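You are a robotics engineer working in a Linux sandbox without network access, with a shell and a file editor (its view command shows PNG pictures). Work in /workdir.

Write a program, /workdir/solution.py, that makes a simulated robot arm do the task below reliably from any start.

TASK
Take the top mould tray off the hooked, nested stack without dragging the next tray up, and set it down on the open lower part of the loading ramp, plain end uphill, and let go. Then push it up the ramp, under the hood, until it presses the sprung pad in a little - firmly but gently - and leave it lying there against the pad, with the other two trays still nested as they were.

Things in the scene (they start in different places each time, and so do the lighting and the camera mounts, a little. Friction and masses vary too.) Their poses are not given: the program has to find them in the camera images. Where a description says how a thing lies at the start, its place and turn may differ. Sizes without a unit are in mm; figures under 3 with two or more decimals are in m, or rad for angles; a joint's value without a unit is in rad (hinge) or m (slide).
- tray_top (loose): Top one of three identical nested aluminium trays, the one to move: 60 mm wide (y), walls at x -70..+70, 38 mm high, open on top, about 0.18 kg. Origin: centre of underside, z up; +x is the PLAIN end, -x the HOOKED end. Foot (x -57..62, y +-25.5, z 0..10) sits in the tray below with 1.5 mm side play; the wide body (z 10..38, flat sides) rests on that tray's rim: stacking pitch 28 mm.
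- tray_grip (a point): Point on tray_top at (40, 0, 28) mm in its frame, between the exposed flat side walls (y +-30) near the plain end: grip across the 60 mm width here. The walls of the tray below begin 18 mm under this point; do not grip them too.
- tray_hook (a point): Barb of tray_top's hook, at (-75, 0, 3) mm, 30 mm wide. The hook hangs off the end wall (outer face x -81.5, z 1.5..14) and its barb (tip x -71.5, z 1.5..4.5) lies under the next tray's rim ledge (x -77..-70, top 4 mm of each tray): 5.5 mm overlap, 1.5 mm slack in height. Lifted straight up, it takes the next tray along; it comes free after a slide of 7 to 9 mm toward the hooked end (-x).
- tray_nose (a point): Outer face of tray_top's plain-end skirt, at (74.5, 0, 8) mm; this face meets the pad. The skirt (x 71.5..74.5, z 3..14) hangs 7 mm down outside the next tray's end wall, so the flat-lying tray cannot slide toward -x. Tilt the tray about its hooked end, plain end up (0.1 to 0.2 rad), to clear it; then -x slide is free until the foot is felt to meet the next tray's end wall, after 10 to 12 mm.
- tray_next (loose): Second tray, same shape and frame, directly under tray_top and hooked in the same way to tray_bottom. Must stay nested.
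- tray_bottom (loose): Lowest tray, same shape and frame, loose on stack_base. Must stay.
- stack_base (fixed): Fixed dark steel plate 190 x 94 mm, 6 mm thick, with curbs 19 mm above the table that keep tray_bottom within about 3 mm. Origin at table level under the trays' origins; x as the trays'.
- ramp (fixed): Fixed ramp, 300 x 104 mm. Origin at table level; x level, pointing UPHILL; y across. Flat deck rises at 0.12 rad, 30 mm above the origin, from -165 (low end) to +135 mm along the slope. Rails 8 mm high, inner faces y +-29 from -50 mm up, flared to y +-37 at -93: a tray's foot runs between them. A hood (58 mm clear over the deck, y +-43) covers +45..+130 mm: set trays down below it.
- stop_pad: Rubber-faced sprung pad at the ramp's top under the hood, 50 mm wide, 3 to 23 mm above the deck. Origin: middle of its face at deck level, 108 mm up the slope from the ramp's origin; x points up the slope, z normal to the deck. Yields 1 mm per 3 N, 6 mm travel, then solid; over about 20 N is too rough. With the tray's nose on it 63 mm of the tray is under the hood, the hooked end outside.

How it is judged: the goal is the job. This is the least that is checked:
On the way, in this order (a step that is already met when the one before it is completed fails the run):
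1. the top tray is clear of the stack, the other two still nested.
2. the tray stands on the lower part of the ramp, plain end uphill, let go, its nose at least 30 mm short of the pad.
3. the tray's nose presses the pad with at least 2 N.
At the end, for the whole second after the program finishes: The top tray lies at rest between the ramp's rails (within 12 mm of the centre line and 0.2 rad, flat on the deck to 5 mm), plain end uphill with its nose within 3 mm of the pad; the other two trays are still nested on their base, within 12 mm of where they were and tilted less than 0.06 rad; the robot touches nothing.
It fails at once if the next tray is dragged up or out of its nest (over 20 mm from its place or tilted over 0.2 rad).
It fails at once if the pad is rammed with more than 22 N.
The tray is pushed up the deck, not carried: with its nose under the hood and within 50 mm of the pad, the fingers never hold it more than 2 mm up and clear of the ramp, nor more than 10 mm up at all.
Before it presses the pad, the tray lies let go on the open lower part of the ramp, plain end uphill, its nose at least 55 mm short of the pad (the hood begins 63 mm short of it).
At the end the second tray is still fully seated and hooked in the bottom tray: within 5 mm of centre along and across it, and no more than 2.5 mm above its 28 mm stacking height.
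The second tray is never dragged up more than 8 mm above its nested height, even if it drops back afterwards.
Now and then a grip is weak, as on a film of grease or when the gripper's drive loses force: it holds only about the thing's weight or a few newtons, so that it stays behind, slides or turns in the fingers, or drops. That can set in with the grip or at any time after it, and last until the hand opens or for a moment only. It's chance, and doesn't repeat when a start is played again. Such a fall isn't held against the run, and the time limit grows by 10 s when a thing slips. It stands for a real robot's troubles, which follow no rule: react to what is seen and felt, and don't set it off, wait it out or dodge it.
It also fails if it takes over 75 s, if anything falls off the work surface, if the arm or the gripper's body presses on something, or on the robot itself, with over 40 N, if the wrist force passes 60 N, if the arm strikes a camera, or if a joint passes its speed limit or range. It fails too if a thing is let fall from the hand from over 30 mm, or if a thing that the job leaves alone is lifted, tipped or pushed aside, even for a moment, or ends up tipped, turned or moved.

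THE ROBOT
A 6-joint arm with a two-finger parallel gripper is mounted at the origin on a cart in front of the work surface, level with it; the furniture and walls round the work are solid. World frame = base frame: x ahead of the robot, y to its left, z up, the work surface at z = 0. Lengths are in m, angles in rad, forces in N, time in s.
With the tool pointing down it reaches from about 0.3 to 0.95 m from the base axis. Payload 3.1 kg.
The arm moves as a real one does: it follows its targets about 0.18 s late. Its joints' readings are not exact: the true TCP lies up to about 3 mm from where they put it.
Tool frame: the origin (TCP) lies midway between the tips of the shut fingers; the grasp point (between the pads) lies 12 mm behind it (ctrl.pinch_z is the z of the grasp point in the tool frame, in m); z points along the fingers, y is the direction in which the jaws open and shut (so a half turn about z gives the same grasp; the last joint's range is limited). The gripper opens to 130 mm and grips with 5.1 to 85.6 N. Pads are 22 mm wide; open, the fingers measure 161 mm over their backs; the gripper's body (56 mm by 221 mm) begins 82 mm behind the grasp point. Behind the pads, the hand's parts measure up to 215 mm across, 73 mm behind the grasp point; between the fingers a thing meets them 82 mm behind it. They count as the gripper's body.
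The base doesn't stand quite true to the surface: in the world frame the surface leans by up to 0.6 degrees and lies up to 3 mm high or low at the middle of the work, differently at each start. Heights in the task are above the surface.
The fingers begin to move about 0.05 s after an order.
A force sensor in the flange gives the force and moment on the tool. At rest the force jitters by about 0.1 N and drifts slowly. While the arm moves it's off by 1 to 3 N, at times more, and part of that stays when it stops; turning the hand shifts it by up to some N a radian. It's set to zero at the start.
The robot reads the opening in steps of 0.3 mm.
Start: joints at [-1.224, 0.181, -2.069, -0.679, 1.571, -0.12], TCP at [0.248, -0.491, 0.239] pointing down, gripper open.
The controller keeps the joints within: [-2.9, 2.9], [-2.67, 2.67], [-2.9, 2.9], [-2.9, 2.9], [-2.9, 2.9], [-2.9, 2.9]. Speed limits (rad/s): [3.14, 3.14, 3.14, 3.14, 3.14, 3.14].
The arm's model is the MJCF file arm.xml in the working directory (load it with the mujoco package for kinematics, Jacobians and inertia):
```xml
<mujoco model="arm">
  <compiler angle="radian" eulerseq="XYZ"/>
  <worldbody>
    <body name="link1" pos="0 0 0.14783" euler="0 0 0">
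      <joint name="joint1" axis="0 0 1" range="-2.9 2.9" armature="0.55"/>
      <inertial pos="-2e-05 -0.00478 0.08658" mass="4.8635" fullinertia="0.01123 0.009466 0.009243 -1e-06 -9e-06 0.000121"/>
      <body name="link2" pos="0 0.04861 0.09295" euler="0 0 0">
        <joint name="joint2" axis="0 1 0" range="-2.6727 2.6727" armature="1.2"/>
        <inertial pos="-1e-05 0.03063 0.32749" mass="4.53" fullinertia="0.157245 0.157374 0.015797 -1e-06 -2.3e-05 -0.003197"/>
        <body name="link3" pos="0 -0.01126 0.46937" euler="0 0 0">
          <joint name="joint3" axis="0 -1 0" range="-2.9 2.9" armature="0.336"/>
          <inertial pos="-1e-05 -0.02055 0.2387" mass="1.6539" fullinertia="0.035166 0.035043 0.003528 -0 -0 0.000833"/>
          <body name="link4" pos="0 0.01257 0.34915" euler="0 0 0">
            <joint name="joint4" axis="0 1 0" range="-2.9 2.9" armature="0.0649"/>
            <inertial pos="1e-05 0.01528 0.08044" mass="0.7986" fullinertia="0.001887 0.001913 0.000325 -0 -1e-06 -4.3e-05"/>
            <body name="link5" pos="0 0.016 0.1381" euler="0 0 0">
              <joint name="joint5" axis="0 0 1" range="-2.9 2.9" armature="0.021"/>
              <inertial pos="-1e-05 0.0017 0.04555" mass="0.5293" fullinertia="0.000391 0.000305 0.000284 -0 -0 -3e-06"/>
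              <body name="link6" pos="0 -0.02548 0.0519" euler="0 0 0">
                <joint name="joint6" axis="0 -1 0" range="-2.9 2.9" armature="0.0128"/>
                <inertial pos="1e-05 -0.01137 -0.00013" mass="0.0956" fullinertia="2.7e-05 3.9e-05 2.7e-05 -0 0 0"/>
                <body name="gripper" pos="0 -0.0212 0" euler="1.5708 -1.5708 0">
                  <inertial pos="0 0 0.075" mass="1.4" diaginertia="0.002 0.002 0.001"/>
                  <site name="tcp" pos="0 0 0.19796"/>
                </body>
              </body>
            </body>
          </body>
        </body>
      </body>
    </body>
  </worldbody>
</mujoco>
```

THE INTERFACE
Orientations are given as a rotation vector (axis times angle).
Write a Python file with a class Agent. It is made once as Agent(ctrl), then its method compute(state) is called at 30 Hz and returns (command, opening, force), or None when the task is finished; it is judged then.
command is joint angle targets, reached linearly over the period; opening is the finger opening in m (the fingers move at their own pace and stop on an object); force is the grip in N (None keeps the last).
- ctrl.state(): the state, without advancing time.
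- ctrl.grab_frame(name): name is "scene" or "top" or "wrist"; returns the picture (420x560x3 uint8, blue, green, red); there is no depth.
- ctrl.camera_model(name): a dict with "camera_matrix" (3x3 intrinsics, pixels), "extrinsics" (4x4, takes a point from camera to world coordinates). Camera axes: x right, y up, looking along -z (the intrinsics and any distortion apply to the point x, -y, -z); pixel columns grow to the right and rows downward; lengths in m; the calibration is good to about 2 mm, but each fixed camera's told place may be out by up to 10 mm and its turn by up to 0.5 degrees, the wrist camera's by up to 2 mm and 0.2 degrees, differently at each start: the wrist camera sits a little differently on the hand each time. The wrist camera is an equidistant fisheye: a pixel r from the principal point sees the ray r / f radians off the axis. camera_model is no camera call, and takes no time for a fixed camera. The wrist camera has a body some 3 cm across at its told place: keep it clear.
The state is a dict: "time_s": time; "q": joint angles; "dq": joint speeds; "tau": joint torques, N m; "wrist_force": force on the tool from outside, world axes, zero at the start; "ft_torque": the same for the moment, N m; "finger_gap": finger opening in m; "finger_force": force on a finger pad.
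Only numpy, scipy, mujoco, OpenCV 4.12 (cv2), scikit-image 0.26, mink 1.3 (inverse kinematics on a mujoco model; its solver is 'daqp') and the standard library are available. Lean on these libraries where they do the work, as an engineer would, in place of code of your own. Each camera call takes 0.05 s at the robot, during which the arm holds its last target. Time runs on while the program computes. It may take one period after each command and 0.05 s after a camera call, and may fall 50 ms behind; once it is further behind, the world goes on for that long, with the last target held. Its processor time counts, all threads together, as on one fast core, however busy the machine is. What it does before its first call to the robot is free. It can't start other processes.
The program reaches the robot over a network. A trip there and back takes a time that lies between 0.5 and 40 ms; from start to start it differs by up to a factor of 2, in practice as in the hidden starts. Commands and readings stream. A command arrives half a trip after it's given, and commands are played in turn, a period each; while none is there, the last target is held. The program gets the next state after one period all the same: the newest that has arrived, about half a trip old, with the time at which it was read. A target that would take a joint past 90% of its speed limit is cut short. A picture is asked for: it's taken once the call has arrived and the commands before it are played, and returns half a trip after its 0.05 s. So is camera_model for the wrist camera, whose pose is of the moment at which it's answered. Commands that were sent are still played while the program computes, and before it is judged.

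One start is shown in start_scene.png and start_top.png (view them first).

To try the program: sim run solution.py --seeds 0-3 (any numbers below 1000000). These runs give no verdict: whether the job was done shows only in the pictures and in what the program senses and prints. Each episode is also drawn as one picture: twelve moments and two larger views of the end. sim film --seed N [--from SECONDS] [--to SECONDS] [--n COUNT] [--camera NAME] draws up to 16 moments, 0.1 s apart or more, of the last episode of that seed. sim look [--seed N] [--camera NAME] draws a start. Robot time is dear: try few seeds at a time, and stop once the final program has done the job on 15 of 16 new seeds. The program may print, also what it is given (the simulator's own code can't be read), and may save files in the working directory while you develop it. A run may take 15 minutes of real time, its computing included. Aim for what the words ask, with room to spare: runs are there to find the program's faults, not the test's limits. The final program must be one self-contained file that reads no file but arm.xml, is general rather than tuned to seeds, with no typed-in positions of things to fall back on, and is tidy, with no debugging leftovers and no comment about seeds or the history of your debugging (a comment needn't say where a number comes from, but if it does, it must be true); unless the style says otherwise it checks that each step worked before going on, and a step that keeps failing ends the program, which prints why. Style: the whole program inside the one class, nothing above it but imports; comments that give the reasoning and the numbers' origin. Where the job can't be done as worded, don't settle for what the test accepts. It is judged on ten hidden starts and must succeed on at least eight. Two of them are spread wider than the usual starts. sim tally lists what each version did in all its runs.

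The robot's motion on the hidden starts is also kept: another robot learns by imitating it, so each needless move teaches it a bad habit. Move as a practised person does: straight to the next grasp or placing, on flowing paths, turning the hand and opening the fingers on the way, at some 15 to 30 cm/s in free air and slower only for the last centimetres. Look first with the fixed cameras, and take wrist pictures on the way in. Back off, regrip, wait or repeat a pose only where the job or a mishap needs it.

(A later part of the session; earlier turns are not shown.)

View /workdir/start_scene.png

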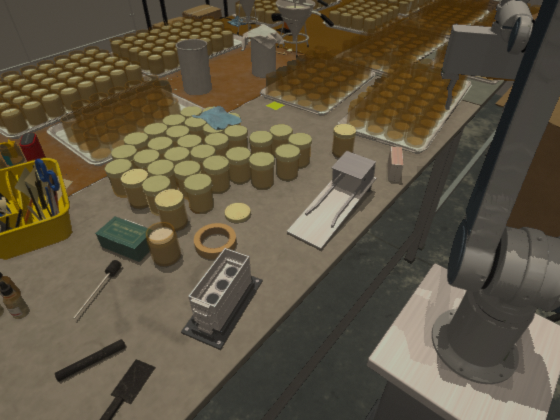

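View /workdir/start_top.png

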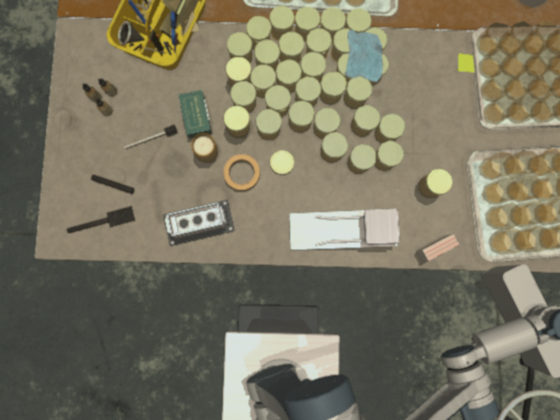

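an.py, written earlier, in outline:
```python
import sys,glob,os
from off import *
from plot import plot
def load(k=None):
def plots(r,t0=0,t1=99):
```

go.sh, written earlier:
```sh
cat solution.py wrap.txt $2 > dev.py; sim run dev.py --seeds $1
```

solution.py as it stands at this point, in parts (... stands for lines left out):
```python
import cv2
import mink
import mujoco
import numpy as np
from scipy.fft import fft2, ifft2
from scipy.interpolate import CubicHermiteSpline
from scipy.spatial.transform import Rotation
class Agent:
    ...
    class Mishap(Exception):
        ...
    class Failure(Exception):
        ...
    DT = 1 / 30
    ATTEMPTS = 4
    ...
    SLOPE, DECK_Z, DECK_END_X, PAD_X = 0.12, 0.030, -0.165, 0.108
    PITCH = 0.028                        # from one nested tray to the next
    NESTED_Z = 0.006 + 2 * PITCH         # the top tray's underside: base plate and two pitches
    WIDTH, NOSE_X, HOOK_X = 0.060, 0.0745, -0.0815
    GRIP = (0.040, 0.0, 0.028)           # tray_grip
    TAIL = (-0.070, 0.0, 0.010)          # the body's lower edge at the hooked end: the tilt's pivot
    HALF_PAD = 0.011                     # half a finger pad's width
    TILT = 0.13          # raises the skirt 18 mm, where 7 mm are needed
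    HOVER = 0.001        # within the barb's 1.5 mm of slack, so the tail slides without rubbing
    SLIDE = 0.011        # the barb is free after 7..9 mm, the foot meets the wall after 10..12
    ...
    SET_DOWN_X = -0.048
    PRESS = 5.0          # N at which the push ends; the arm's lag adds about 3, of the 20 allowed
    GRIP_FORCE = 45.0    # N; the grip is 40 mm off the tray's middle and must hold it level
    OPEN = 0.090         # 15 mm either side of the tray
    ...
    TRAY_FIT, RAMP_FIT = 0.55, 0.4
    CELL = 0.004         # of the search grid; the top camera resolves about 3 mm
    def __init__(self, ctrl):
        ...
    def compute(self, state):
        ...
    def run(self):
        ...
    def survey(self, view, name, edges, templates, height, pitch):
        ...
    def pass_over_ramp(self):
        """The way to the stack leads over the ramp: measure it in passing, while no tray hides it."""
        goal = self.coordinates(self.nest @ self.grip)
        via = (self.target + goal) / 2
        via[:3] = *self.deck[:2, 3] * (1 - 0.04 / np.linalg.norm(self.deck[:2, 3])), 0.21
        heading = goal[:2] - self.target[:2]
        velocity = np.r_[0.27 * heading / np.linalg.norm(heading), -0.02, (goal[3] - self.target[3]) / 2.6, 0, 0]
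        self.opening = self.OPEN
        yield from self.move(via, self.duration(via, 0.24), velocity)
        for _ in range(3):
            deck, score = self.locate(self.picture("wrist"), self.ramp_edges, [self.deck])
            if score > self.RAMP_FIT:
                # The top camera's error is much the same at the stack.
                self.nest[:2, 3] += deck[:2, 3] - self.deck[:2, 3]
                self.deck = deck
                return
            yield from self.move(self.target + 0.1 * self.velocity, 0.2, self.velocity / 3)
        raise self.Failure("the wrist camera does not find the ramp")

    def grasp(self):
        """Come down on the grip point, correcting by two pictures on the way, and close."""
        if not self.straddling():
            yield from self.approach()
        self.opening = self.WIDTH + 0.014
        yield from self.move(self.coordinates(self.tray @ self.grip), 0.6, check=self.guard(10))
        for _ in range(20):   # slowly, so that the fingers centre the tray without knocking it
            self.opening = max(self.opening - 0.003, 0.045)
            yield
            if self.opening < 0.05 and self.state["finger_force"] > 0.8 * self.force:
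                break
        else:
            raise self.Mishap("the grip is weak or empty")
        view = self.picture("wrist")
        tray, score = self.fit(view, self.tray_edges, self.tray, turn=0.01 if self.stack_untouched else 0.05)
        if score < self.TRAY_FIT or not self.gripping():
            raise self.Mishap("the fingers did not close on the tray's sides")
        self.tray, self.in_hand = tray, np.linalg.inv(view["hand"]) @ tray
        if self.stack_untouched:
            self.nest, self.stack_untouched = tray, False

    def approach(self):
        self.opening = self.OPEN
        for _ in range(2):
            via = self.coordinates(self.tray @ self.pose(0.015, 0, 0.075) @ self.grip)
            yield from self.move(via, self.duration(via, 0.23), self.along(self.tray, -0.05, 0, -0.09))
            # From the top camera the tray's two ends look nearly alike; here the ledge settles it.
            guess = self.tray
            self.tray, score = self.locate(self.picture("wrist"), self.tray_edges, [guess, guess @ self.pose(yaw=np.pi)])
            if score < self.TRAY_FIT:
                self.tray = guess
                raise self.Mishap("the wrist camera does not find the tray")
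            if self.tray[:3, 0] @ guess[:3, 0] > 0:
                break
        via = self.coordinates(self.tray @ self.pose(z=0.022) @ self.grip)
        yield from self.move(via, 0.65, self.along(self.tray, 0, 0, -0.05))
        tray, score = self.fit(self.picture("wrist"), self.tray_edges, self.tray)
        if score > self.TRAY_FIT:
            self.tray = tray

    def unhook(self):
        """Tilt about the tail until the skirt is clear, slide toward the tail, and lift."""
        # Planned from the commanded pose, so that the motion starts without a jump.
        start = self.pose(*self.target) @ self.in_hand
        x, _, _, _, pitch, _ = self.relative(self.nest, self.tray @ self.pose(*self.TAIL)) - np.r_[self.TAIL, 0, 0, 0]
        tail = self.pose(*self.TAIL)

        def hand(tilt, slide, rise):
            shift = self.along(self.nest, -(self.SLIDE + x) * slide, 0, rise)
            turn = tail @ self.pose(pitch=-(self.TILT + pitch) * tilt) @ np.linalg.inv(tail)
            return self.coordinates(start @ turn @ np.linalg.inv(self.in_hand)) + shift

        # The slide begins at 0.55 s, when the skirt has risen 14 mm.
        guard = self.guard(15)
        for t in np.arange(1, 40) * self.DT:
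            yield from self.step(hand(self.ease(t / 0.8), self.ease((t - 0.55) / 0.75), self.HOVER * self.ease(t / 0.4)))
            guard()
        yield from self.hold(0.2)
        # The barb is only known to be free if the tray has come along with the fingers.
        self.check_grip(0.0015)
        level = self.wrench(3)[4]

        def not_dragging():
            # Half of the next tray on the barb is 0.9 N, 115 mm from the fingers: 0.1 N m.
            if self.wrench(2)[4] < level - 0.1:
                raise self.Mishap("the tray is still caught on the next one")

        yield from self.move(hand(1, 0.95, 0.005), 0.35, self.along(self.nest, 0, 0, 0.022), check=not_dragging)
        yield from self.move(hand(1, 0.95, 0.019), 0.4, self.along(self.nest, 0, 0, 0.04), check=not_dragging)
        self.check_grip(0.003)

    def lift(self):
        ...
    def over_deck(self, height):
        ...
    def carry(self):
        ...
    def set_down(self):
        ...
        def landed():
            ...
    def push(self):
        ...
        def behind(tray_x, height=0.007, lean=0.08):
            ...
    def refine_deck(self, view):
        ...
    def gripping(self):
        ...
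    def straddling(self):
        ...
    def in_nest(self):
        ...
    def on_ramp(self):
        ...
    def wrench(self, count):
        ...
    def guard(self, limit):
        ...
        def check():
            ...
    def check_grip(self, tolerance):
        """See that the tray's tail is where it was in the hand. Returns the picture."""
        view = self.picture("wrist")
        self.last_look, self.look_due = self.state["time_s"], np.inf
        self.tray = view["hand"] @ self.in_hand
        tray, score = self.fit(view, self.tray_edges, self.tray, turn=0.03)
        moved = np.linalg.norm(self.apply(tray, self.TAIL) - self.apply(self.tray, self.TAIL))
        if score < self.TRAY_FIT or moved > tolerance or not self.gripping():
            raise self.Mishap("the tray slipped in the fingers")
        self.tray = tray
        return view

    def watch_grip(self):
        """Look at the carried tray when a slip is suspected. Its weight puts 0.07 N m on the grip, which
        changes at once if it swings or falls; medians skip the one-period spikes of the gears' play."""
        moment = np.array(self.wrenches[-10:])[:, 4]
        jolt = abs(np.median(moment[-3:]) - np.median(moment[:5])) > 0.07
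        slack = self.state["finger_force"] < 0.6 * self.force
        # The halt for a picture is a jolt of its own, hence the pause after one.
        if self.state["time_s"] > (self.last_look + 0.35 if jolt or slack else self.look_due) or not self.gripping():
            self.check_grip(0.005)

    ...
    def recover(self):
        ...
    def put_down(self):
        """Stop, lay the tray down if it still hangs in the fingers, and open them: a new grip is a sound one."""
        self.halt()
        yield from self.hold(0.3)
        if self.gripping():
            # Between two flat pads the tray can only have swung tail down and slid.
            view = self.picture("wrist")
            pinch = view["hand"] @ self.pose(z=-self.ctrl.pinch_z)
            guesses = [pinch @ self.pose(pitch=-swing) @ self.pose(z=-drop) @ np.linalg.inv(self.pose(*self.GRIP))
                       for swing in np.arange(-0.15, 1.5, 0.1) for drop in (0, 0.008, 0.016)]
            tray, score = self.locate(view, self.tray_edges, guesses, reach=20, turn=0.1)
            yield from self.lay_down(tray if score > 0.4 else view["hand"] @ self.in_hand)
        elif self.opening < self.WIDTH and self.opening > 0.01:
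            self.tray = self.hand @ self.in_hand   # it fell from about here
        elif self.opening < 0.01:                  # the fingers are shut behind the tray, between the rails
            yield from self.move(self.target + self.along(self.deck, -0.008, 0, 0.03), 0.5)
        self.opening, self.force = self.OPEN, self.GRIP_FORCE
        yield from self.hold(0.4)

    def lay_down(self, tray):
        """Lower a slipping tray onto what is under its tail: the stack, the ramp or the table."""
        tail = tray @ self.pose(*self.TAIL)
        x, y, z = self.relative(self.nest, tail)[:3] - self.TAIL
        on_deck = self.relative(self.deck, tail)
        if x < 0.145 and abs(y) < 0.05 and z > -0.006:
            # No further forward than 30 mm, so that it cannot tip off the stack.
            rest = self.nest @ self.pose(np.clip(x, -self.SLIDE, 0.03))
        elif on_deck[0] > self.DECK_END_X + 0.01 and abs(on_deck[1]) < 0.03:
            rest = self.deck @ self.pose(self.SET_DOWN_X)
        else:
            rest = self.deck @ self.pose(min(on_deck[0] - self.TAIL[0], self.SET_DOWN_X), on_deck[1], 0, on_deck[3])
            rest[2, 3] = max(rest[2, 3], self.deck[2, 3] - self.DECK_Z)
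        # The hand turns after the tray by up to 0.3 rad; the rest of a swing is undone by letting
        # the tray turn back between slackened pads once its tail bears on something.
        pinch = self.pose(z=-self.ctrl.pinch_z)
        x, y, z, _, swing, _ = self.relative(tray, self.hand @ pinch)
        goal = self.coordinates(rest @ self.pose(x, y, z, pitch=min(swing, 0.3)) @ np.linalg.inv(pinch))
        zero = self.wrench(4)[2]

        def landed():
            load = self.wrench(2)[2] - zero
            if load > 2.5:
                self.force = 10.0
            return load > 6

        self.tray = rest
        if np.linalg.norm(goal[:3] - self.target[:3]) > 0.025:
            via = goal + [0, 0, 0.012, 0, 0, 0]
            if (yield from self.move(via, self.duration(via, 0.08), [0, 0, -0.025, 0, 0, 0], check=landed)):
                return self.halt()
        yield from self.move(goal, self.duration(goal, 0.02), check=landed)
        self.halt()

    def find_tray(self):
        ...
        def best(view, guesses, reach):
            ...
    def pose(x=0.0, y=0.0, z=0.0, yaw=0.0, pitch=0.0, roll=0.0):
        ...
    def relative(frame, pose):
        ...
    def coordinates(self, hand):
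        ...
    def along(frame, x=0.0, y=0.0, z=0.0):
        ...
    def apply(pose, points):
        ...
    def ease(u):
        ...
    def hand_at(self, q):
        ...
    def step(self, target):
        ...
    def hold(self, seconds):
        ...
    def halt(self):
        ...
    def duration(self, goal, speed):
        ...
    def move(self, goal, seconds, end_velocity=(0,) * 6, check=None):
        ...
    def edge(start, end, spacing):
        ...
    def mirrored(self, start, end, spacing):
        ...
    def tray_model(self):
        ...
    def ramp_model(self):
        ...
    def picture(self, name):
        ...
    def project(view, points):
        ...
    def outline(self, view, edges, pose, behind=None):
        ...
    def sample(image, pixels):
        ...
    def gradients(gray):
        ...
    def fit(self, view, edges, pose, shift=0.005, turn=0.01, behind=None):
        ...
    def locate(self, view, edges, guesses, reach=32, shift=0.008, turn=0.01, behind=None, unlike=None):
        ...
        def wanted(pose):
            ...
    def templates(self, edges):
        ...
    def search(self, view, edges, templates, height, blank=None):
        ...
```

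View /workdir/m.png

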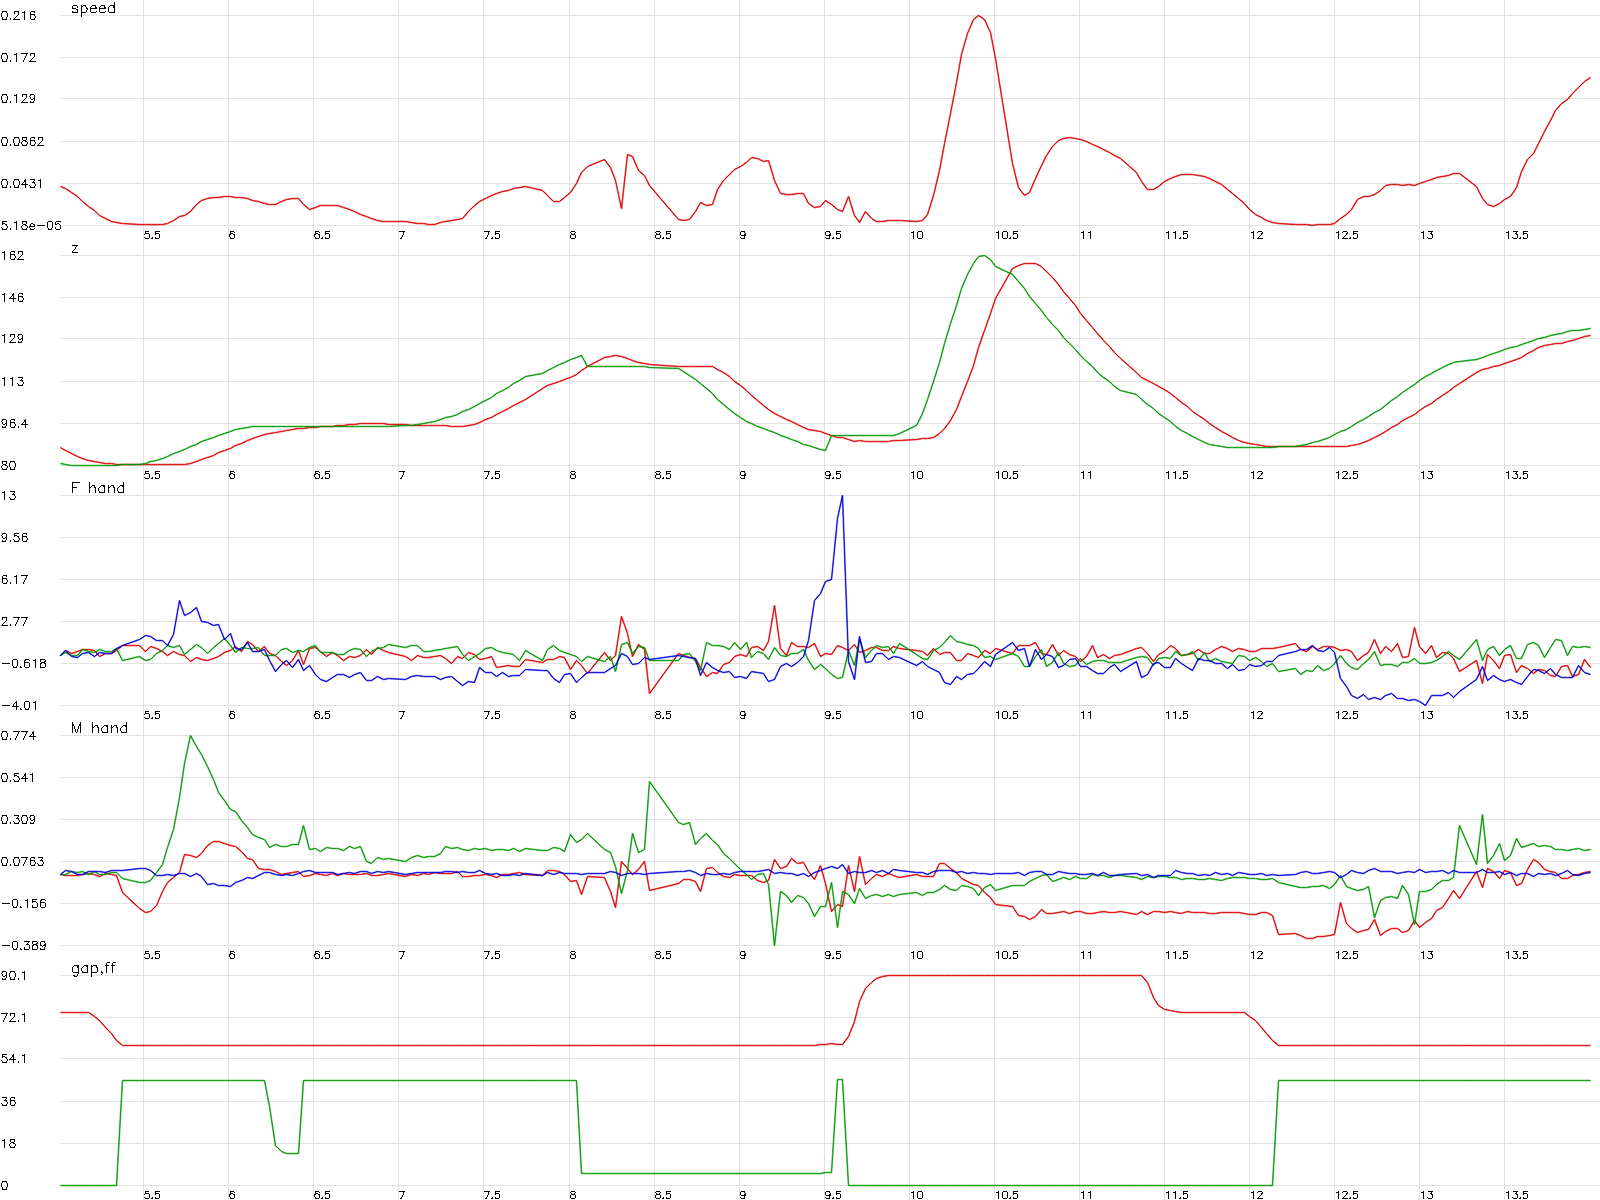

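```bash
cd /workdir; f=$(sim film --seed 8 --from 12.3 --to 13.8 --n 12 --camera scene | grep -o '/workdir[^ ]*png'); python -c "
import cv2,sys;im=cv2.imread('$f');print(im.shape);cv2.imwrite('m.png',im)"; sim film --help | head -3
```

View /workdir/m.png

```text
(675, 1200, 3)
usage: sim film [-h] [--seed SEED] [--from START] [--to STOP] [--n N]
                [--camera CAMERA]
```

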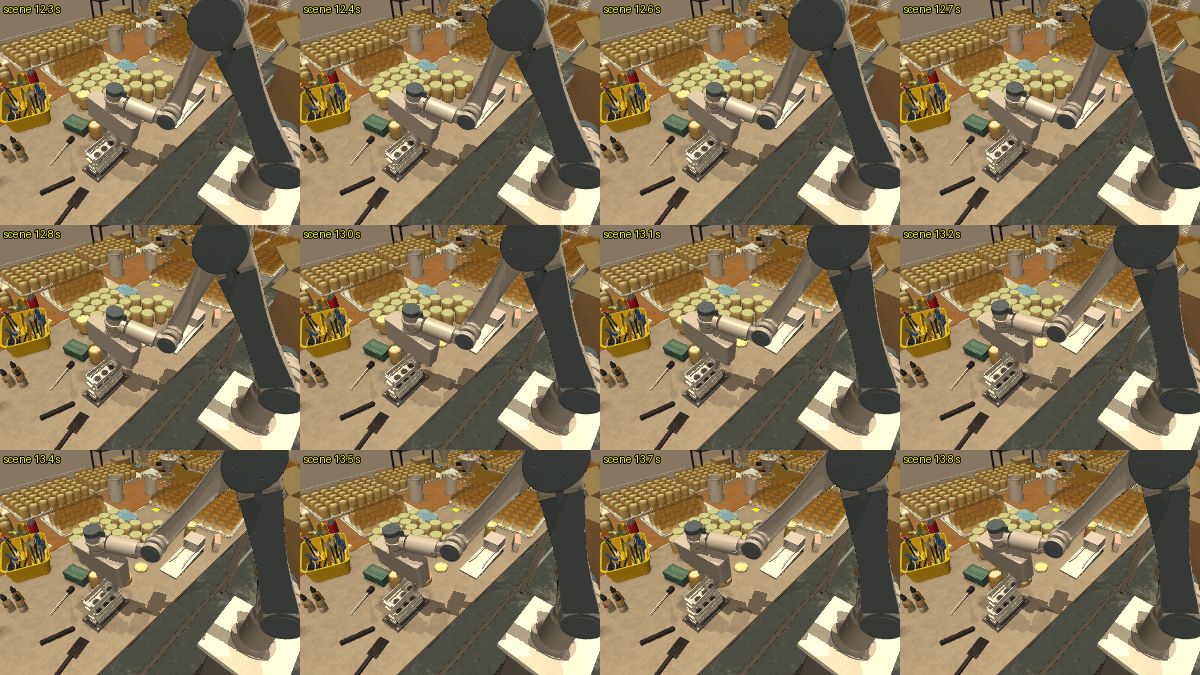

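```bash
cd /workdir; python - <<'E'
import cv2,numpy as np
im=cv2.imread('m.png');T=[cv2.resize(im[r*225+125:r*225+195,c*300+70:c*300+140],None,fx=6,fy=6,interpolation=cv2.INTER_CUBIC) for r in range(3) for c in range(4)]
cv2.imwrite('m3.png',np.vstack([np.hstack(T[i:i+4]) for i in (0,4,8)]))
from an import *
r=load('7558'); nest=[f for f in r['F'] if f[0]==4][-1][3]
for i in (8,9,12,13): print(i,A.relative(nest,[f for f in r['F'] if f[0]==i][-1][3]@A.pose(*A.TAIL))*1e3-[-70,0,10,0,0,0])
for i in (15,16): T,s=A.locate(r['V'][i],A.tray_edges,[nest@A.pose(z=-.028)],reach=10); print(i,s,A.relative(nest,T)*1e3)
pics(r,[9,10,12,13,14,15,16,17])
E
```

View /workdir/m3.png

View /workdir/m2.png

```text
8 [  -2.1   -1.2   10.3   -3.7 -234.3   -2.7]
9 [ -1.3   2.7  10.5  -2.   39.8 173.7]
12 [ -1.5   2.6  10.4  -2.1  34.1 180.7]
13 [ -1.8   4.4  24.3  -4.3 -72.1  45. ]
15 0.5882352941176471 [ -0.8  -0.9 -27.5  -7.3  -0.3   1.5]
16 0.7419354838709677 [  0.1  -2.3 -27.3  -3.9  -0.8   0.5]
```

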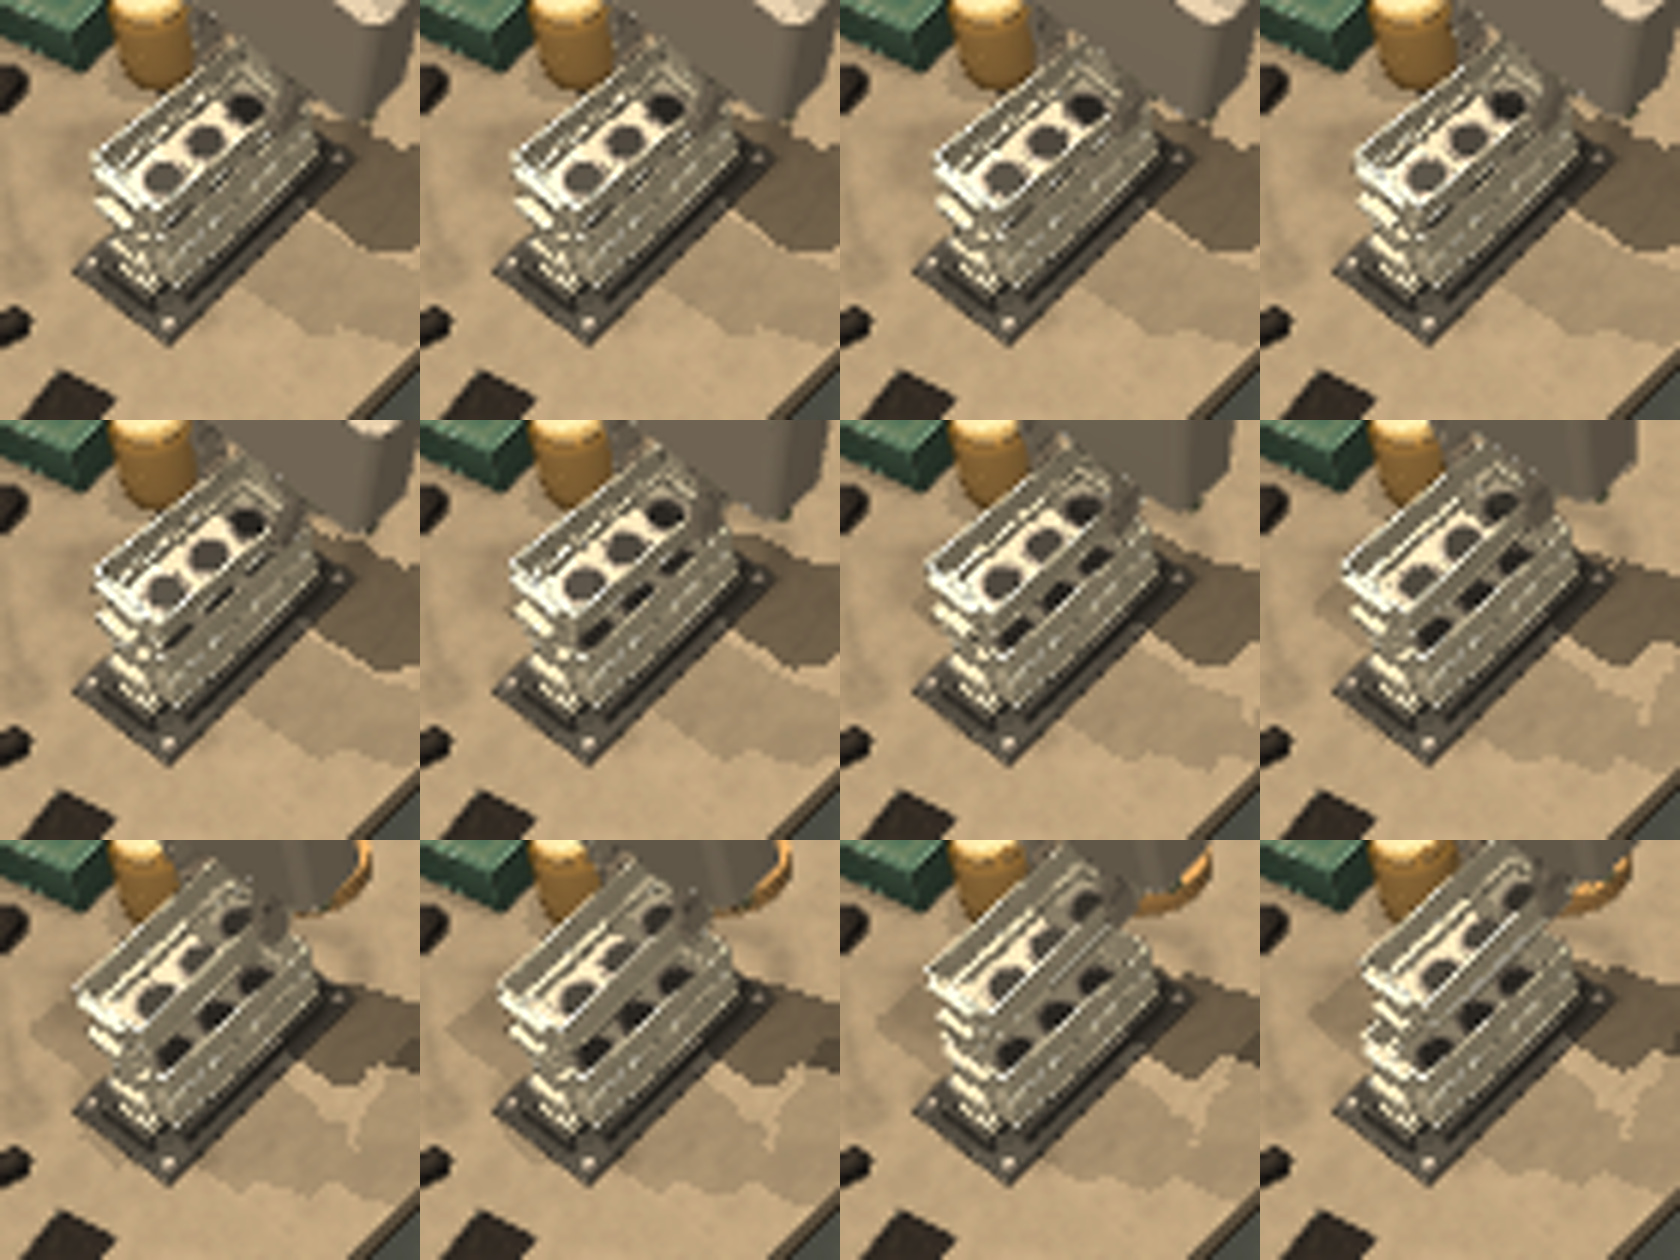

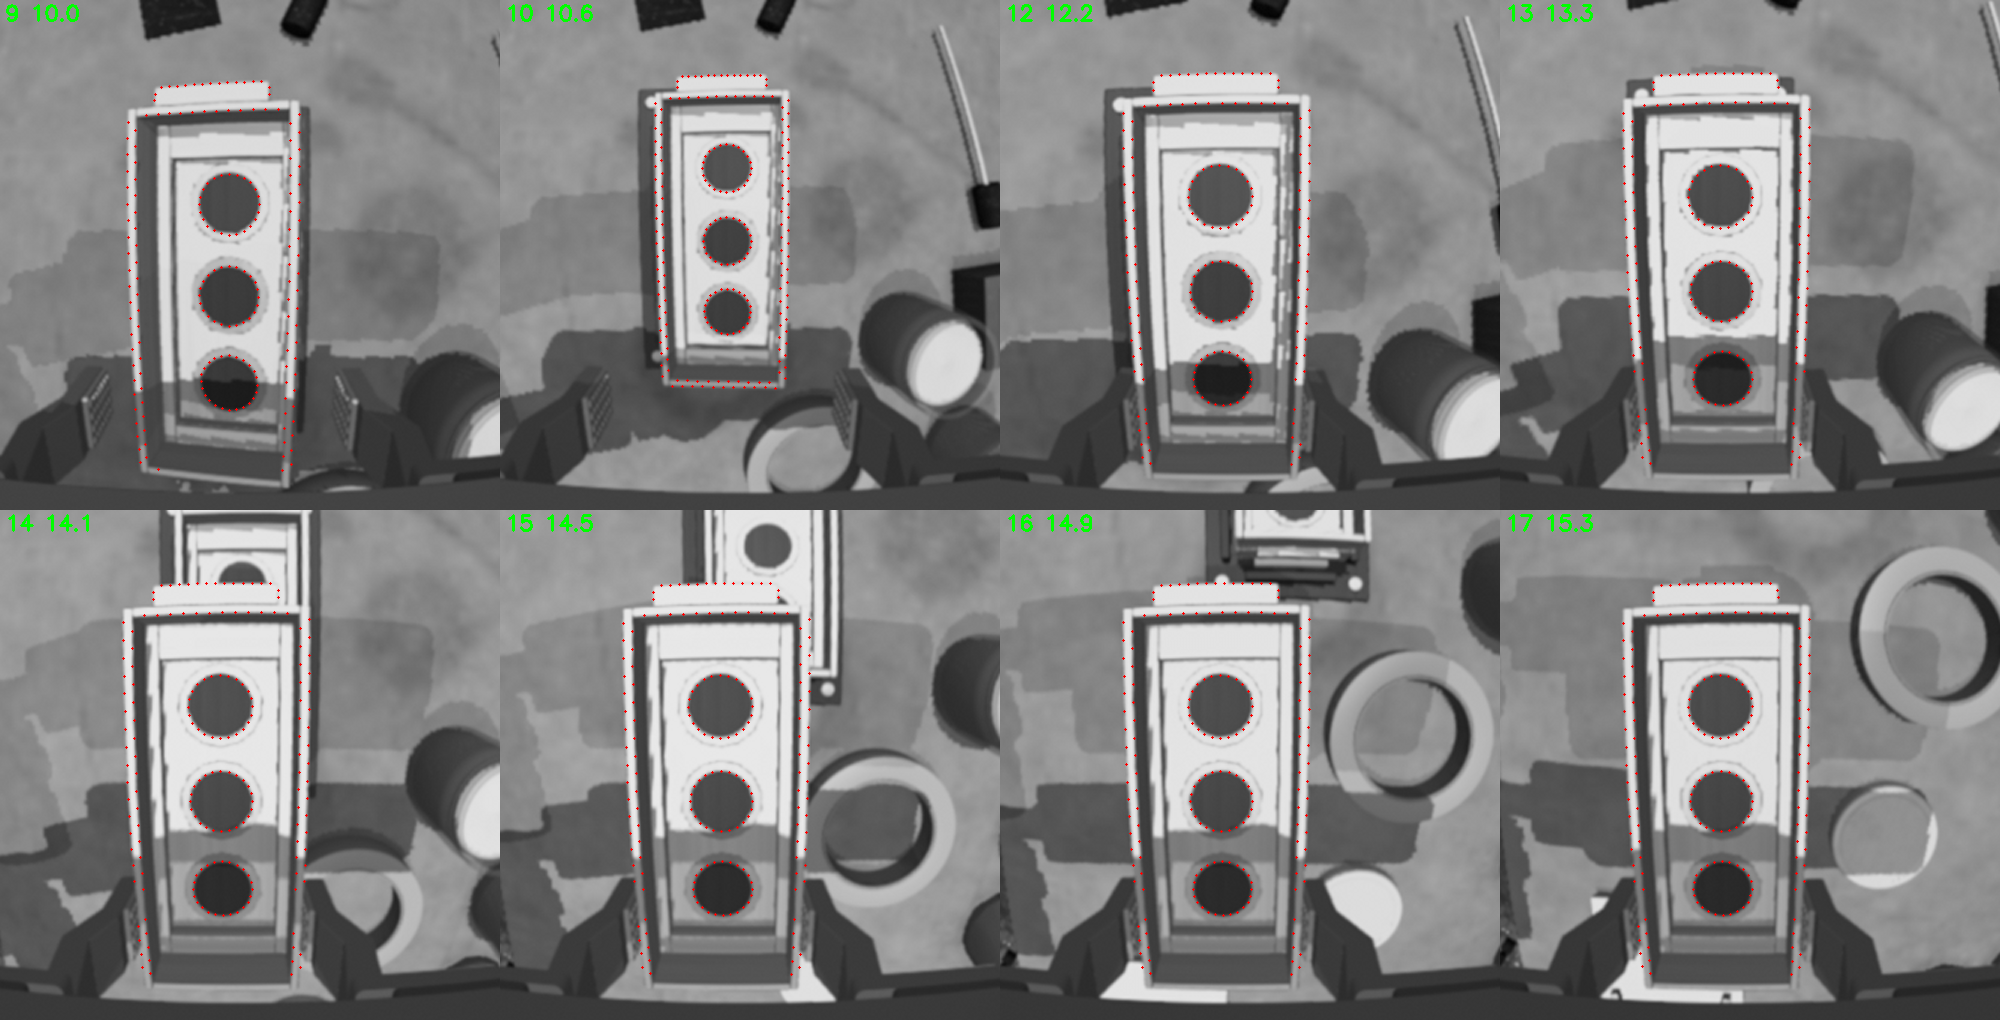

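```bash
cd /workdir; python - <<'E'
s=open('solution.py').read()
def rep(a,b):
    global s
    assert s.count(a)==1,(s.count(a),a); s=s.replace(a,b)
rep('''        jolt = abs(np.median(moment[-3:]) - np.median(moment[:5])) > 0.07
        slack = self.state["finger_force"] < 0.6 * self.force
        # The halt for a picture is a jolt of its own, hence the pause after one.
        if self.state["time_s"] > (self.last_look + 0.35 if jolt or slack else self.look_due) or not self.gripping():
            self.check_grip(0.005)''','''        now = self.state["time_s"]
        # The halt for a picture jolts the hand too, so it takes a harder jolt to count just after one.
        jolt = abs(np.median(moment[-3:]) - np.median(moment[:5])) > (0.07 if now > self.last_look + 0.75 else 0.3)
        slack = self.state["finger_force"] < 0.6 * self.force and now > self.last_look + 0.2
        if jolt or slack or now > self.look_due or not self.gripping():
            self.check_grip(0.005)''')
rep('''"""See that the tray's tail is where it was in the hand. Returns the picture."""''','''"""See that both ends of the tray are where they were in the hand. Returns the picture."""''')
rep('''        moved = np.linalg.norm(self.apply(tray, self.TAIL) - self.apply(self.tray, self.TAIL))
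''','''        ends = [self.TAIL, self.GRIP]
        moved = np.linalg.norm(self.apply(tray, ends) - self.apply(self.tray, ends), axis=1).max()
''')
rep("self.check_grip(0.0015)","self.check_grip(0.002)")
rep("        self.opening, self.force = self.OPEN, self.GRIP_FORCE\n","        self.opening = self.OPEN\n")
rep("        self.opening = self.WIDTH + 0.014\n","        self.opening, self.force = self.WIDTH + 0.014, self.GRIP_FORCE\n")
rep('''            # No further forward than 30 mm, so that it cannot tip off the stack.
            rest = self.nest @ self.pose(np.clip(x, -self.SLIDE, 0.03))
''','''            # A raised tail would rock on the ledge. It comes down just behind it, or else inside the
            # next tray, but not so far forward that it could tip off the stack.
            if z > 0.004 or x > 0.01:
                x = -0.0085 if x < 0.01 else 0.028
            rest = self.nest @ self.pose(x)
''')
open('solution.py','w').write(s)
w=open('wrap.txt').read()
w=w.replace("            fn = 'data/run_%d","""            if getattr(s,'verify',1):
                for n in ('scene','top'): s.picture(n)
            fn = 'data/run_%d""")
w=w.replace("            if getattr(s,'verify',1):\n                for n in ('scene','top'): s.picture(n)\n","")
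open('wrap.txt','w').write(w)
E
cat > mkinj.sh <<'X'
cat > $1 <<E
    def inject(s, r):
        t0 = [t for t, n in s.ev if n == 'carry']
        if t0 and $2 < s.state['time_s'] - t0[0] < $2 + $3 and s.opening < .05 and s.opening > .01 and sum(n=='grasp' for t,n in s.ev)==1:
            if not hasattr(s,'said'): s.said=1; print('   INJECT %.2f' % s.state['time_s'])
            return r[0], $4, $5
        return r
E
X
sh mkinj.sh i1.txt 0.75 9 0.045 5.1; sh mkinj.sh i2.txt 1.45 9 0.045 5.1;  sh mkinj.sh i3.txt 0.85 0.35 0.063 5.1
sh go.sh 9 i1.txt; sh go.sh 10 i2.txt; sh go.sh 11 i3.txt
```

```text
seed 9: ran (24.31 s, 0.23 s of it while the program computed)
  peaks (forces smoothed over 0.04 s; joint_speed as a share of its limit): {'wrist_N': 15.08, 'joint_speed': 0.32}
  printed:
    0.01 > pass_over_ramp
      2.09 pic1 ramp 0.70 [  470.8  -116.5    34.9 -1449.2  -137.    -10.2] hand  deck [  3.1  -5.6   5.   25.6 -17.2  -4.7]
    2.02 > grasp
    2.02 > approach
      3.42 pic2 tray 0.93 [  459.1   221.5    63.1 -1206.     -1.     -6.8] hand [ -68.4   -0.4 -104.9   78.    -4.2   -2.8] deck 
      4.16 pic3 tray 0.94 [  459.7   221.     62.8 -1213.3    -2.9    -6.6] hand [-40.5  -0.2 -49.2  -2.2  -2.6  -0.5] deck 
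      5.09 pic4 tray 0.94 [  460.9   221.3    63.5 -1202.2    -6.3    -4.6] hand [-39.9   1.3 -16.   10.5  -2.4   1.9] deck 
    5.03 > unhook
      6.66 pic5 tray 0.92 [  457.6   230.4    73.3 -1202.6  -138.1    -3. ] hand [-39.9   1.4 -16.   10.9  -5.    3.9] deck 
      7.46 pic6 tray 0.91 [  457.6   230.5    84.9 -1201.9  -138.6    -2.1] hand [-39.9   1.4 -16.1  11.1  -5.5   4.7] deck 
    7.39 > carry
       INJECT 8.16
      8.26 pic7 tray 0.86 [  458.6   177.3   104.6 -1243.8  -157.    -10.2] hand [-39.3   1.3 -16.8   9.4 -24.9  -0.2] deck 
      8.48 pic8 tray 0.36 [  459.    147.    104.1 -1257.3  -155.2   -11.8] hand [-39.    0.8 -18.3  21.8 -23.   -0.9] deck 
    Attempt 1: the tray slipped in the fingers.
    8.43 > recover
    8.43 > put_down
      8.85 pic9 tray 0.85 [  461.6   138.8   100.1 -1283.5  -333.8    -6.3] hand [ -33.5    1.7  -23.8   -1.7 -202.1   -0.7] deck 
    8.78 > lay_down
    10.38 > find_tray
      10.44 pic10 tray 0.93 [  473.7   193.5    69.7 -1197.5   -97.1     0.6] hand [ -32.8    3.6  -26.     0.5 -288.8    3.3] deck 
    10.38 > grasp
      11.38 pic11 tray 0.87 [  474.7   194.6    70.  -1178.1  -101.1    -8.3] hand [-39.4   0.7 -17.7  17.4  -9.5  -9.5] deck 
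    11.31 > lift
      12.43 pic12 tray 0.84 [  475.3   192.7    95.8 -1181.6  -121.6    -2.6] hand [-39.3   0.8 -18.   16.9 -14.9  -9.3] deck 
    12.38 > carry
      13.27 pic13 tray 0.85 [  471.9   133.    113.2 -1241.8  -128.9    -5.9] hand [-39.3   0.8 -17.8  16.7 -15.4  -9.7] deck 
      13.53 pic14 tray 0.82 [  470.8    95.5   114.9 -1280.7  -129.9    -4.2] hand [-39.3   0.8 -17.7  16.6 -14.1  -8.5] deck 
      13.80 pic15 tray 0.84 [  469.6    58.7   114.  -1318.4  -132.2    -4.6] hand [-39.3   0.8 -17.7  16.7 -13.7  -9.9] deck [-161.7   19.   102.3  129.7    2.3   23.3]
    14.90 > set_down
      15.17 pic16 tray 0.80 [  465.1   -67.7    41.1 -1449.1  -145.6   -10.5] hand [-39.1   0.7 -18.5  17.4 -18.4  -9.8] deck [-47.8   0.   12.9   0.   -8.7  -0.3]
      15.17 pic16 ramp 0.92 [  471.6  -116.4    33.5 -1456.4  -133.2    -8.8] hand  deck [-0.3  0.8 -1.3 -7.1  3.8  0.4]
      16.70 pic17 tray 0.79 [  466.7   -69.6    25.6 -1451.   -137.3    -3.5] hand [-39.2   1.  -18.2  19.7 -13.2  -4.9] deck [-47.7   0.5  -1.6   5.4  -4.1   6.1]
    16.63 > push
      23.00 pic18 ramp 0.78 [  472.7  -116.     33.7 -1456.7  -129.9    -8.5] hand  deck [-0.2  1.1  0.2 -0.2  3.3  0.2]
      23.00 pic18 tray 0.86 [  478.5  -149.4    36.6 -1463.2  -127.5    -7.2] hand [ 96.5   4.2 -71.8  -7.4   9.9   2.1] deck [33.9  2.  -1.5 -6.4  2.5  0.5]
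    Done: the tray lies against the pad.
    data/run_7626.pkl
seed 9 drawn, picture: /workdir/pics/film_14_9.png
1 run
seed 10: ran (23.25 s, 0.21 s of it while the program computed)
  peaks (forces smoothed over 0.04 s; joint_speed as a share of its limit): {'wrist_N': 9.82, 'joint_speed': 0.27}
  printed:
    0.01 > pass_over_ramp
      1.93 pic1 ramp 0.79 [  473.5  -157.9    34.  -1389.1  -116.4    -6.9] hand  deck [ 4.5  2.5  1.5 21.   1.2  5.7]
    1.87 > grasp
    1.87 > approach
      3.27 pic2 tray 0.94 [  490.    193.4    65.8 -1836.5    -0.1    -5.7] hand [ -68.5   -5.  -103.9   70.    -3.9   -3. ] deck 
      4.00 pic3 tray 0.94 [  490.4   192.7    65.3 -1840.      0.4    -5.2] hand [-40.6  -0.3 -49.1   2.    1.1  -0.8] deck 
      4.93 pic4 tray 0.94 [  489.9   192.5    65.6 -1843.7    -1.5    -6.4] hand [-39.3  -0.3 -16.5  -5.1  -1.8  -1.9] deck 
    4.87 > unhook
      6.50 pic5 tray 0.91 [  492.8   201.8    75.8 -1844.7  -132.3    -3.8] hand [-39.4  -0.3 -16.5  -5.5  -2.6   0.7] deck 
      7.30 pic6 tray 0.91 [  492.5   201.9    86.8 -1843.4  -134.     -4.3] hand [-39.4  -0.2 -16.5  -5.   -4.    1.3] deck 
    7.23 > carry
      8.13 pic7 tray 0.85 [  488.2   144.7   108.5 -1756.9  -130.7    -6.5] hand [-39.4  -0.2 -16.5  -4.5  -4.6   0.4] deck 
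       INJECT 8.70
      8.80 pic8 tray 0.89 [  478.4    29.1   101.7 -1582.8  -143.7    -2.5] hand [-38.8  -0.4 -17.4  -0.1 -21.5   1.1] deck 
      9.03 pic9 tray 0.86 [  475.3    -7.6    90.6 -1535.2  -238.2    -4.4] hand [ -35.4   -0.5  -22.    -0.6 -118.6   -1. ] deck [-139.9   28.4   73.5 -143.8 -122.   -14.5]
    Attempt 1: the tray slipped in the fingers.
    8.97 > recover
    8.97 > put_down
      9.40 pic10 tray 0.88 [  474.8   -14.5    85.6 -1534.1  -397.3    -5.9] hand [ -30.1   -0.5  -27.2   -0.  -277.8   -1. ] deck [-133.9   26.7   67.7 -141.1 -281.1  -16.2]
    9.33 > lay_down
    11.21 > find_tray
      11.28 pic11 tray 0.83 [  489.7   -15.     18.4 -1541.8  -218.1    20.1] hand [ -35.1    1.5  -32.8  -11.9 -379.5    7.2] deck [-138.6   41.7    0.8 -150.6 -102.     9.3]
    11.21 > grasp
      12.21 pic12 tray 0.90 [  489.8   -14.1    19.2 -1538.8  -224.6     9.1] hand [-40.   -1.1 -16.9   4.6 -14.5 -13.2] deck [-139.3   41.9    1.6 -147.6 -108.4   -1.4]
    12.14 > lift
      13.28 pic13 tray 0.89 [  488.6   -13.8    51.4 -1537.   -153.3     0.4] hand [-39.8  -1.1 -16.9   4.6 -16.9 -12.7] deck [-136.    40.6   33.7 -146.5  -37.2   -9.9]
    13.21 > carry
    14.21 > set_down
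      14.47 pic14 tray 0.80 [  465.7  -109.4    42.6 -1390.5  -119.5    -6. ] hand [-39.8  -1.1 -17.    4.4 -18.1 -14. ] deck [-47.8   1.   14.3  -1.4  -3.1   0.8]
      14.47 pic14 ramp 0.94 [  474.5  -160.2    32.4 -1389.4  -119.6    -7.6] hand  deck [ 2.3  0.6 -1.9 -0.3 -3.2 -0.7]
      15.88 pic15 tray 0.77 [  467.   -114.     26.6 -1389.3  -129.9    -4.9] hand [-39.6  -0.6 -16.9   4.8 -23.7 -12.3] deck [-47.2   0.9  -0.1   0.  -10.3   2.7]
    15.81 > push
      21.94 pic16 ramp 0.82 [  475.6  -159.5    33.2 -1390.6  -118.4    -5.9] hand  deck [-0.4  1.2  0.9 -1.1  1.3  1.5]
      21.94 pic16 tray 0.89 [  484.7  -192.     36.4 -1396.1  -119.2    -5.3] hand [ 95.7   4.7 -72.5  -6.9   5.1   1.1] deck [33.7  3.1 -0.8 -5.5 -0.8 -0. ]
    Done: the tray lies against the pad.
    data/run_7692.pkl
seed 10 drawn, picture: /workdir/pics/film_15_10.png
1 run
seed 11: ran (30.61 s, 0.46 s of it while the program computed)
  peaks (forces smoothed over 0.04 s; joint_speed as a share of its limit): {'wrist_N': 9.89, 'joint_speed': 0.44}
  printed:
    0.01 > pass_over_ramp
      1.65 pic1 ramp 0.38 [  465.5  -224.2    29.3 -1548.4  -120.8    -2.1] hand  deck [-4.5 15.6  0.9 41.9 -0.3  5.5]
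      1.92 pic2 ramp 0.38 [  466.1  -227.5    26.3 -1561.6  -122.9    -1.4] hand  deck [-1.6 16.3 -2.5 28.8 -2.3  4.6]
      2.18 pic3 ramp 0.41 [  466.2  -230.2    26.2 -1566.3  -121.3    -1.4] hand  deck [ 1.1 16.5 -2.9 24.2 -0.6  4. ]
    2.12 > grasp
    2.12 > approach
      3.71 pic4 tray 0.86 [  489.9   210.5    60.1 -1854.9     1.8     6.5] hand [ -77.6   -5.1 -106.2   67.     2.3    8.2] deck 
      4.44 pic5 tray 0.95 [  490.5   208.9    58.5 -1859.7    -4.      9.8] hand [-39.1  -1.1 -51.3  -0.1  -7.7   1.7] deck 
      5.38 pic6 tray 0.94 [  492.1   208.7    60.  -1851.6    -9.9    11.7] hand [-40.5   1.3 -15.3   8.9  -5.6   1.7] deck 
    5.31 > unhook
      6.93 pic7 tray 0.95 [  494.5   218.6    70.2 -1852.   -145.7     9.7] hand [-40.3   1.2 -15.3   9.6 -11.7  -0.6] deck 
      7.73 pic8 tray 0.94 [  494.1   218.6    81.5 -1851.6  -146.5     8.4] hand [-40.3   1.2 -15.3   9.6 -12.   -0.9] deck 
    7.67 > carry
      8.57 pic9 tray 0.93 [  489.9   160.2   102.5 -1805.9  -142.6     4.9] hand [-40.4   1.2 -15.3   9.8 -10.9  -0.7] deck 
       INJECT 8.60
      8.80 pic10 tray 0.19 [  489.6   127.1   106.1 -1785.3  -119.7    68.6] hand [-39.4   2.8 -12.6   6.1  10.1  61.6] deck 
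    Attempt 1: the tray slipped in the fingers.
    8.73 > recover
    8.73 > put_down
    9.50 > find_tray
      9.57 pic11 tray 0.21 [  487.3   135.7    94.9 -1783.1  -275.7    84.8] hand [ -47.3   -1.5  -22.9   13.9 -145.6   78.6] deck 
      10.59 pic12 tray 0.89 [  507.9    46.8    -0.9 -1882.5   -10.7     9.1] hand [  22.4   35.8 -197.6  -98.9   23.7    2.4] deck 
    10.53 > grasp
    10.53 > approach
      11.52 pic13 tray 0.83 [  506.3    42.6    -3.4 -1886.2   -15.7     3.7] hand [ -40.7    6.8 -121.7  -22.    -6.2   -3.2] deck 
      12.25 pic14 tray 0.98 [  504.8    45.9    -3.4 -1882.2   -12.      7.3] hand [-43.2  -2.8 -49.    4.2   0.8   3.3] deck 
      13.18 pic15 tray 0.96 [  505.9    45.8    -1.5 -1866.9   -13.9    10.9] hand [-40.3   1.1 -14.8  14.9  -1.5   3.6] deck 
    13.12 > lift
      14.24 pic16 tray 0.96 [  505.2    47.2    20.6 -1866.6   -92.9    -3.2] hand [-40.2   1.  -14.9  15.5  -6.    0.2] deck 
    14.18 > carry
    16.24 > set_down
      16.51 pic17 tray 0.83 [  465.7  -180.9    32.9 -1568.   -128.7    -4.2] hand [-40.1   1.  -15.4  14.5  -9.1   1.4] deck [-48.2  -0.4  12.7  -1.7  -7.4  -3. ]
      16.51 pic17 ramp 0.90 [  473.4  -231.1    28.2 -1533.5  -122.9    -2.5] hand  deck [ 1.1  7.1  2.  32.6 -1.7  3. ]
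      16.91 pic18 tray 0.83 [  467.2  -179.8    26.3 -1588.2  -139.6  -124.6] hand [ -41.1    0.8  -19.7   -8.1  -19.6 -124.4] deck [ -51.3   -4.3    4.4  -54.3  -16.8 -128.8]
    Attempt 2: the tray does not lie flat between the rails.
    16.84 > recover
    16.84 > put_down
    17.61 > find_tray
      17.68 pic19 tray 0.87 [  467.4  -179.5    26.3 -1583.   -144.5  -130.9] hand [ -41.8    0.9  -19.7   -2.4  -24.2 -130.6] deck [ -51.6   -4.1    4.4  -49.1  -21.7 -134.6]
      17.68 pic19 ramp 0.93 [  473.1  -230.8    29.9 -1535.   -126.8     2.8] hand  deck [-0.1 -0.2  1.7 -1.5 -3.9  5.1]
    17.61 > grasp
    17.61 > approach
      18.29 pic20 tray 0.91 [  467.9  -180.5    29.2 -1583.2  -144.2  -137. ] hand [-53.2  -2.5 -74.6  -2.   -6.5 -42.1] deck [ -50.2   -3.4    5.6  -47.7  -17.8 -145.9]
      19.02 pic21 tray 0.90 [  467.5  -179.8    24.3 -1581.2  -143.5  -138.3] hand [-41.9  -0.  -52.6   1.5   0.5  -2. ] deck [ -51.5   -3.8    0.9  -45.7  -17.  -146.9]
      19.96 pic22 tray 0.91 [  468.4  -179.3    26.2 -1566.5  -145.1  -144.2] hand [-41.1   0.8 -14.5  14.7  -3.3  -3.8] deck [ -51.7   -2.9    2.9  -31.2  -18.5 -151. ]
    19.89 > lift
      21.02 pic23 tray 0.83 [  469.6  -177.4    55.1 -1563.2  -127.8   -39.9] hand [-41.1   0.9 -14.5  14.2  -5.   -4.5] deck [-49.9  -1.5  31.7 -28.   -1.2 -46.2]
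    20.96 > carry
    21.68 > set_down
      21.95 pic24 tray 0.79 [  471.2  -181.6    37.4 -1536.4  -127.9     0.7] hand [-41.1   0.9 -14.4  14.2  -5.   -5.9] deck [-47.8  -0.1  13.6  -1.5  -1.2  -2.3]
      21.95 pic24 ramp 0.95 [  473.3  -230.8    29.4 -1534.   -127.9     3.9] hand  deck [ 0.   0.1 -0.5  1.  -1.1  1.3]
      23.24 pic25 tray 0.84 [  472.2  -183.4    23.1 -1536.4  -142.8     7.4] hand [-41.1   1.1 -15.2  11.7 -17.4  -2. ] deck [-47.9   0.7  -0.3  -2.3 -15.    3.1]
    23.18 > push
      29.31 pic26 ramp 0.77 [  474.5  -230.7    30.8 -1535.7  -127.4     2.5] hand  deck [ 0.1  1.3  1.3 -1.7  0.5 -1.6]
      29.31 pic26 tray 0.80 [  478.5  -264.4    34.2 -1544.4  -130.1     6.8] hand [ 96.1   4.6 -72.1 -10.2   1.9   1.4] deck [34.   2.8 -0.9 -8.6 -2.7  3.2]
    Done: the tray lies against the pad.
    data/run_7167.pkl
seed 11 drawn, picture: /workdir/pics/film_16_11.png
1 run
```

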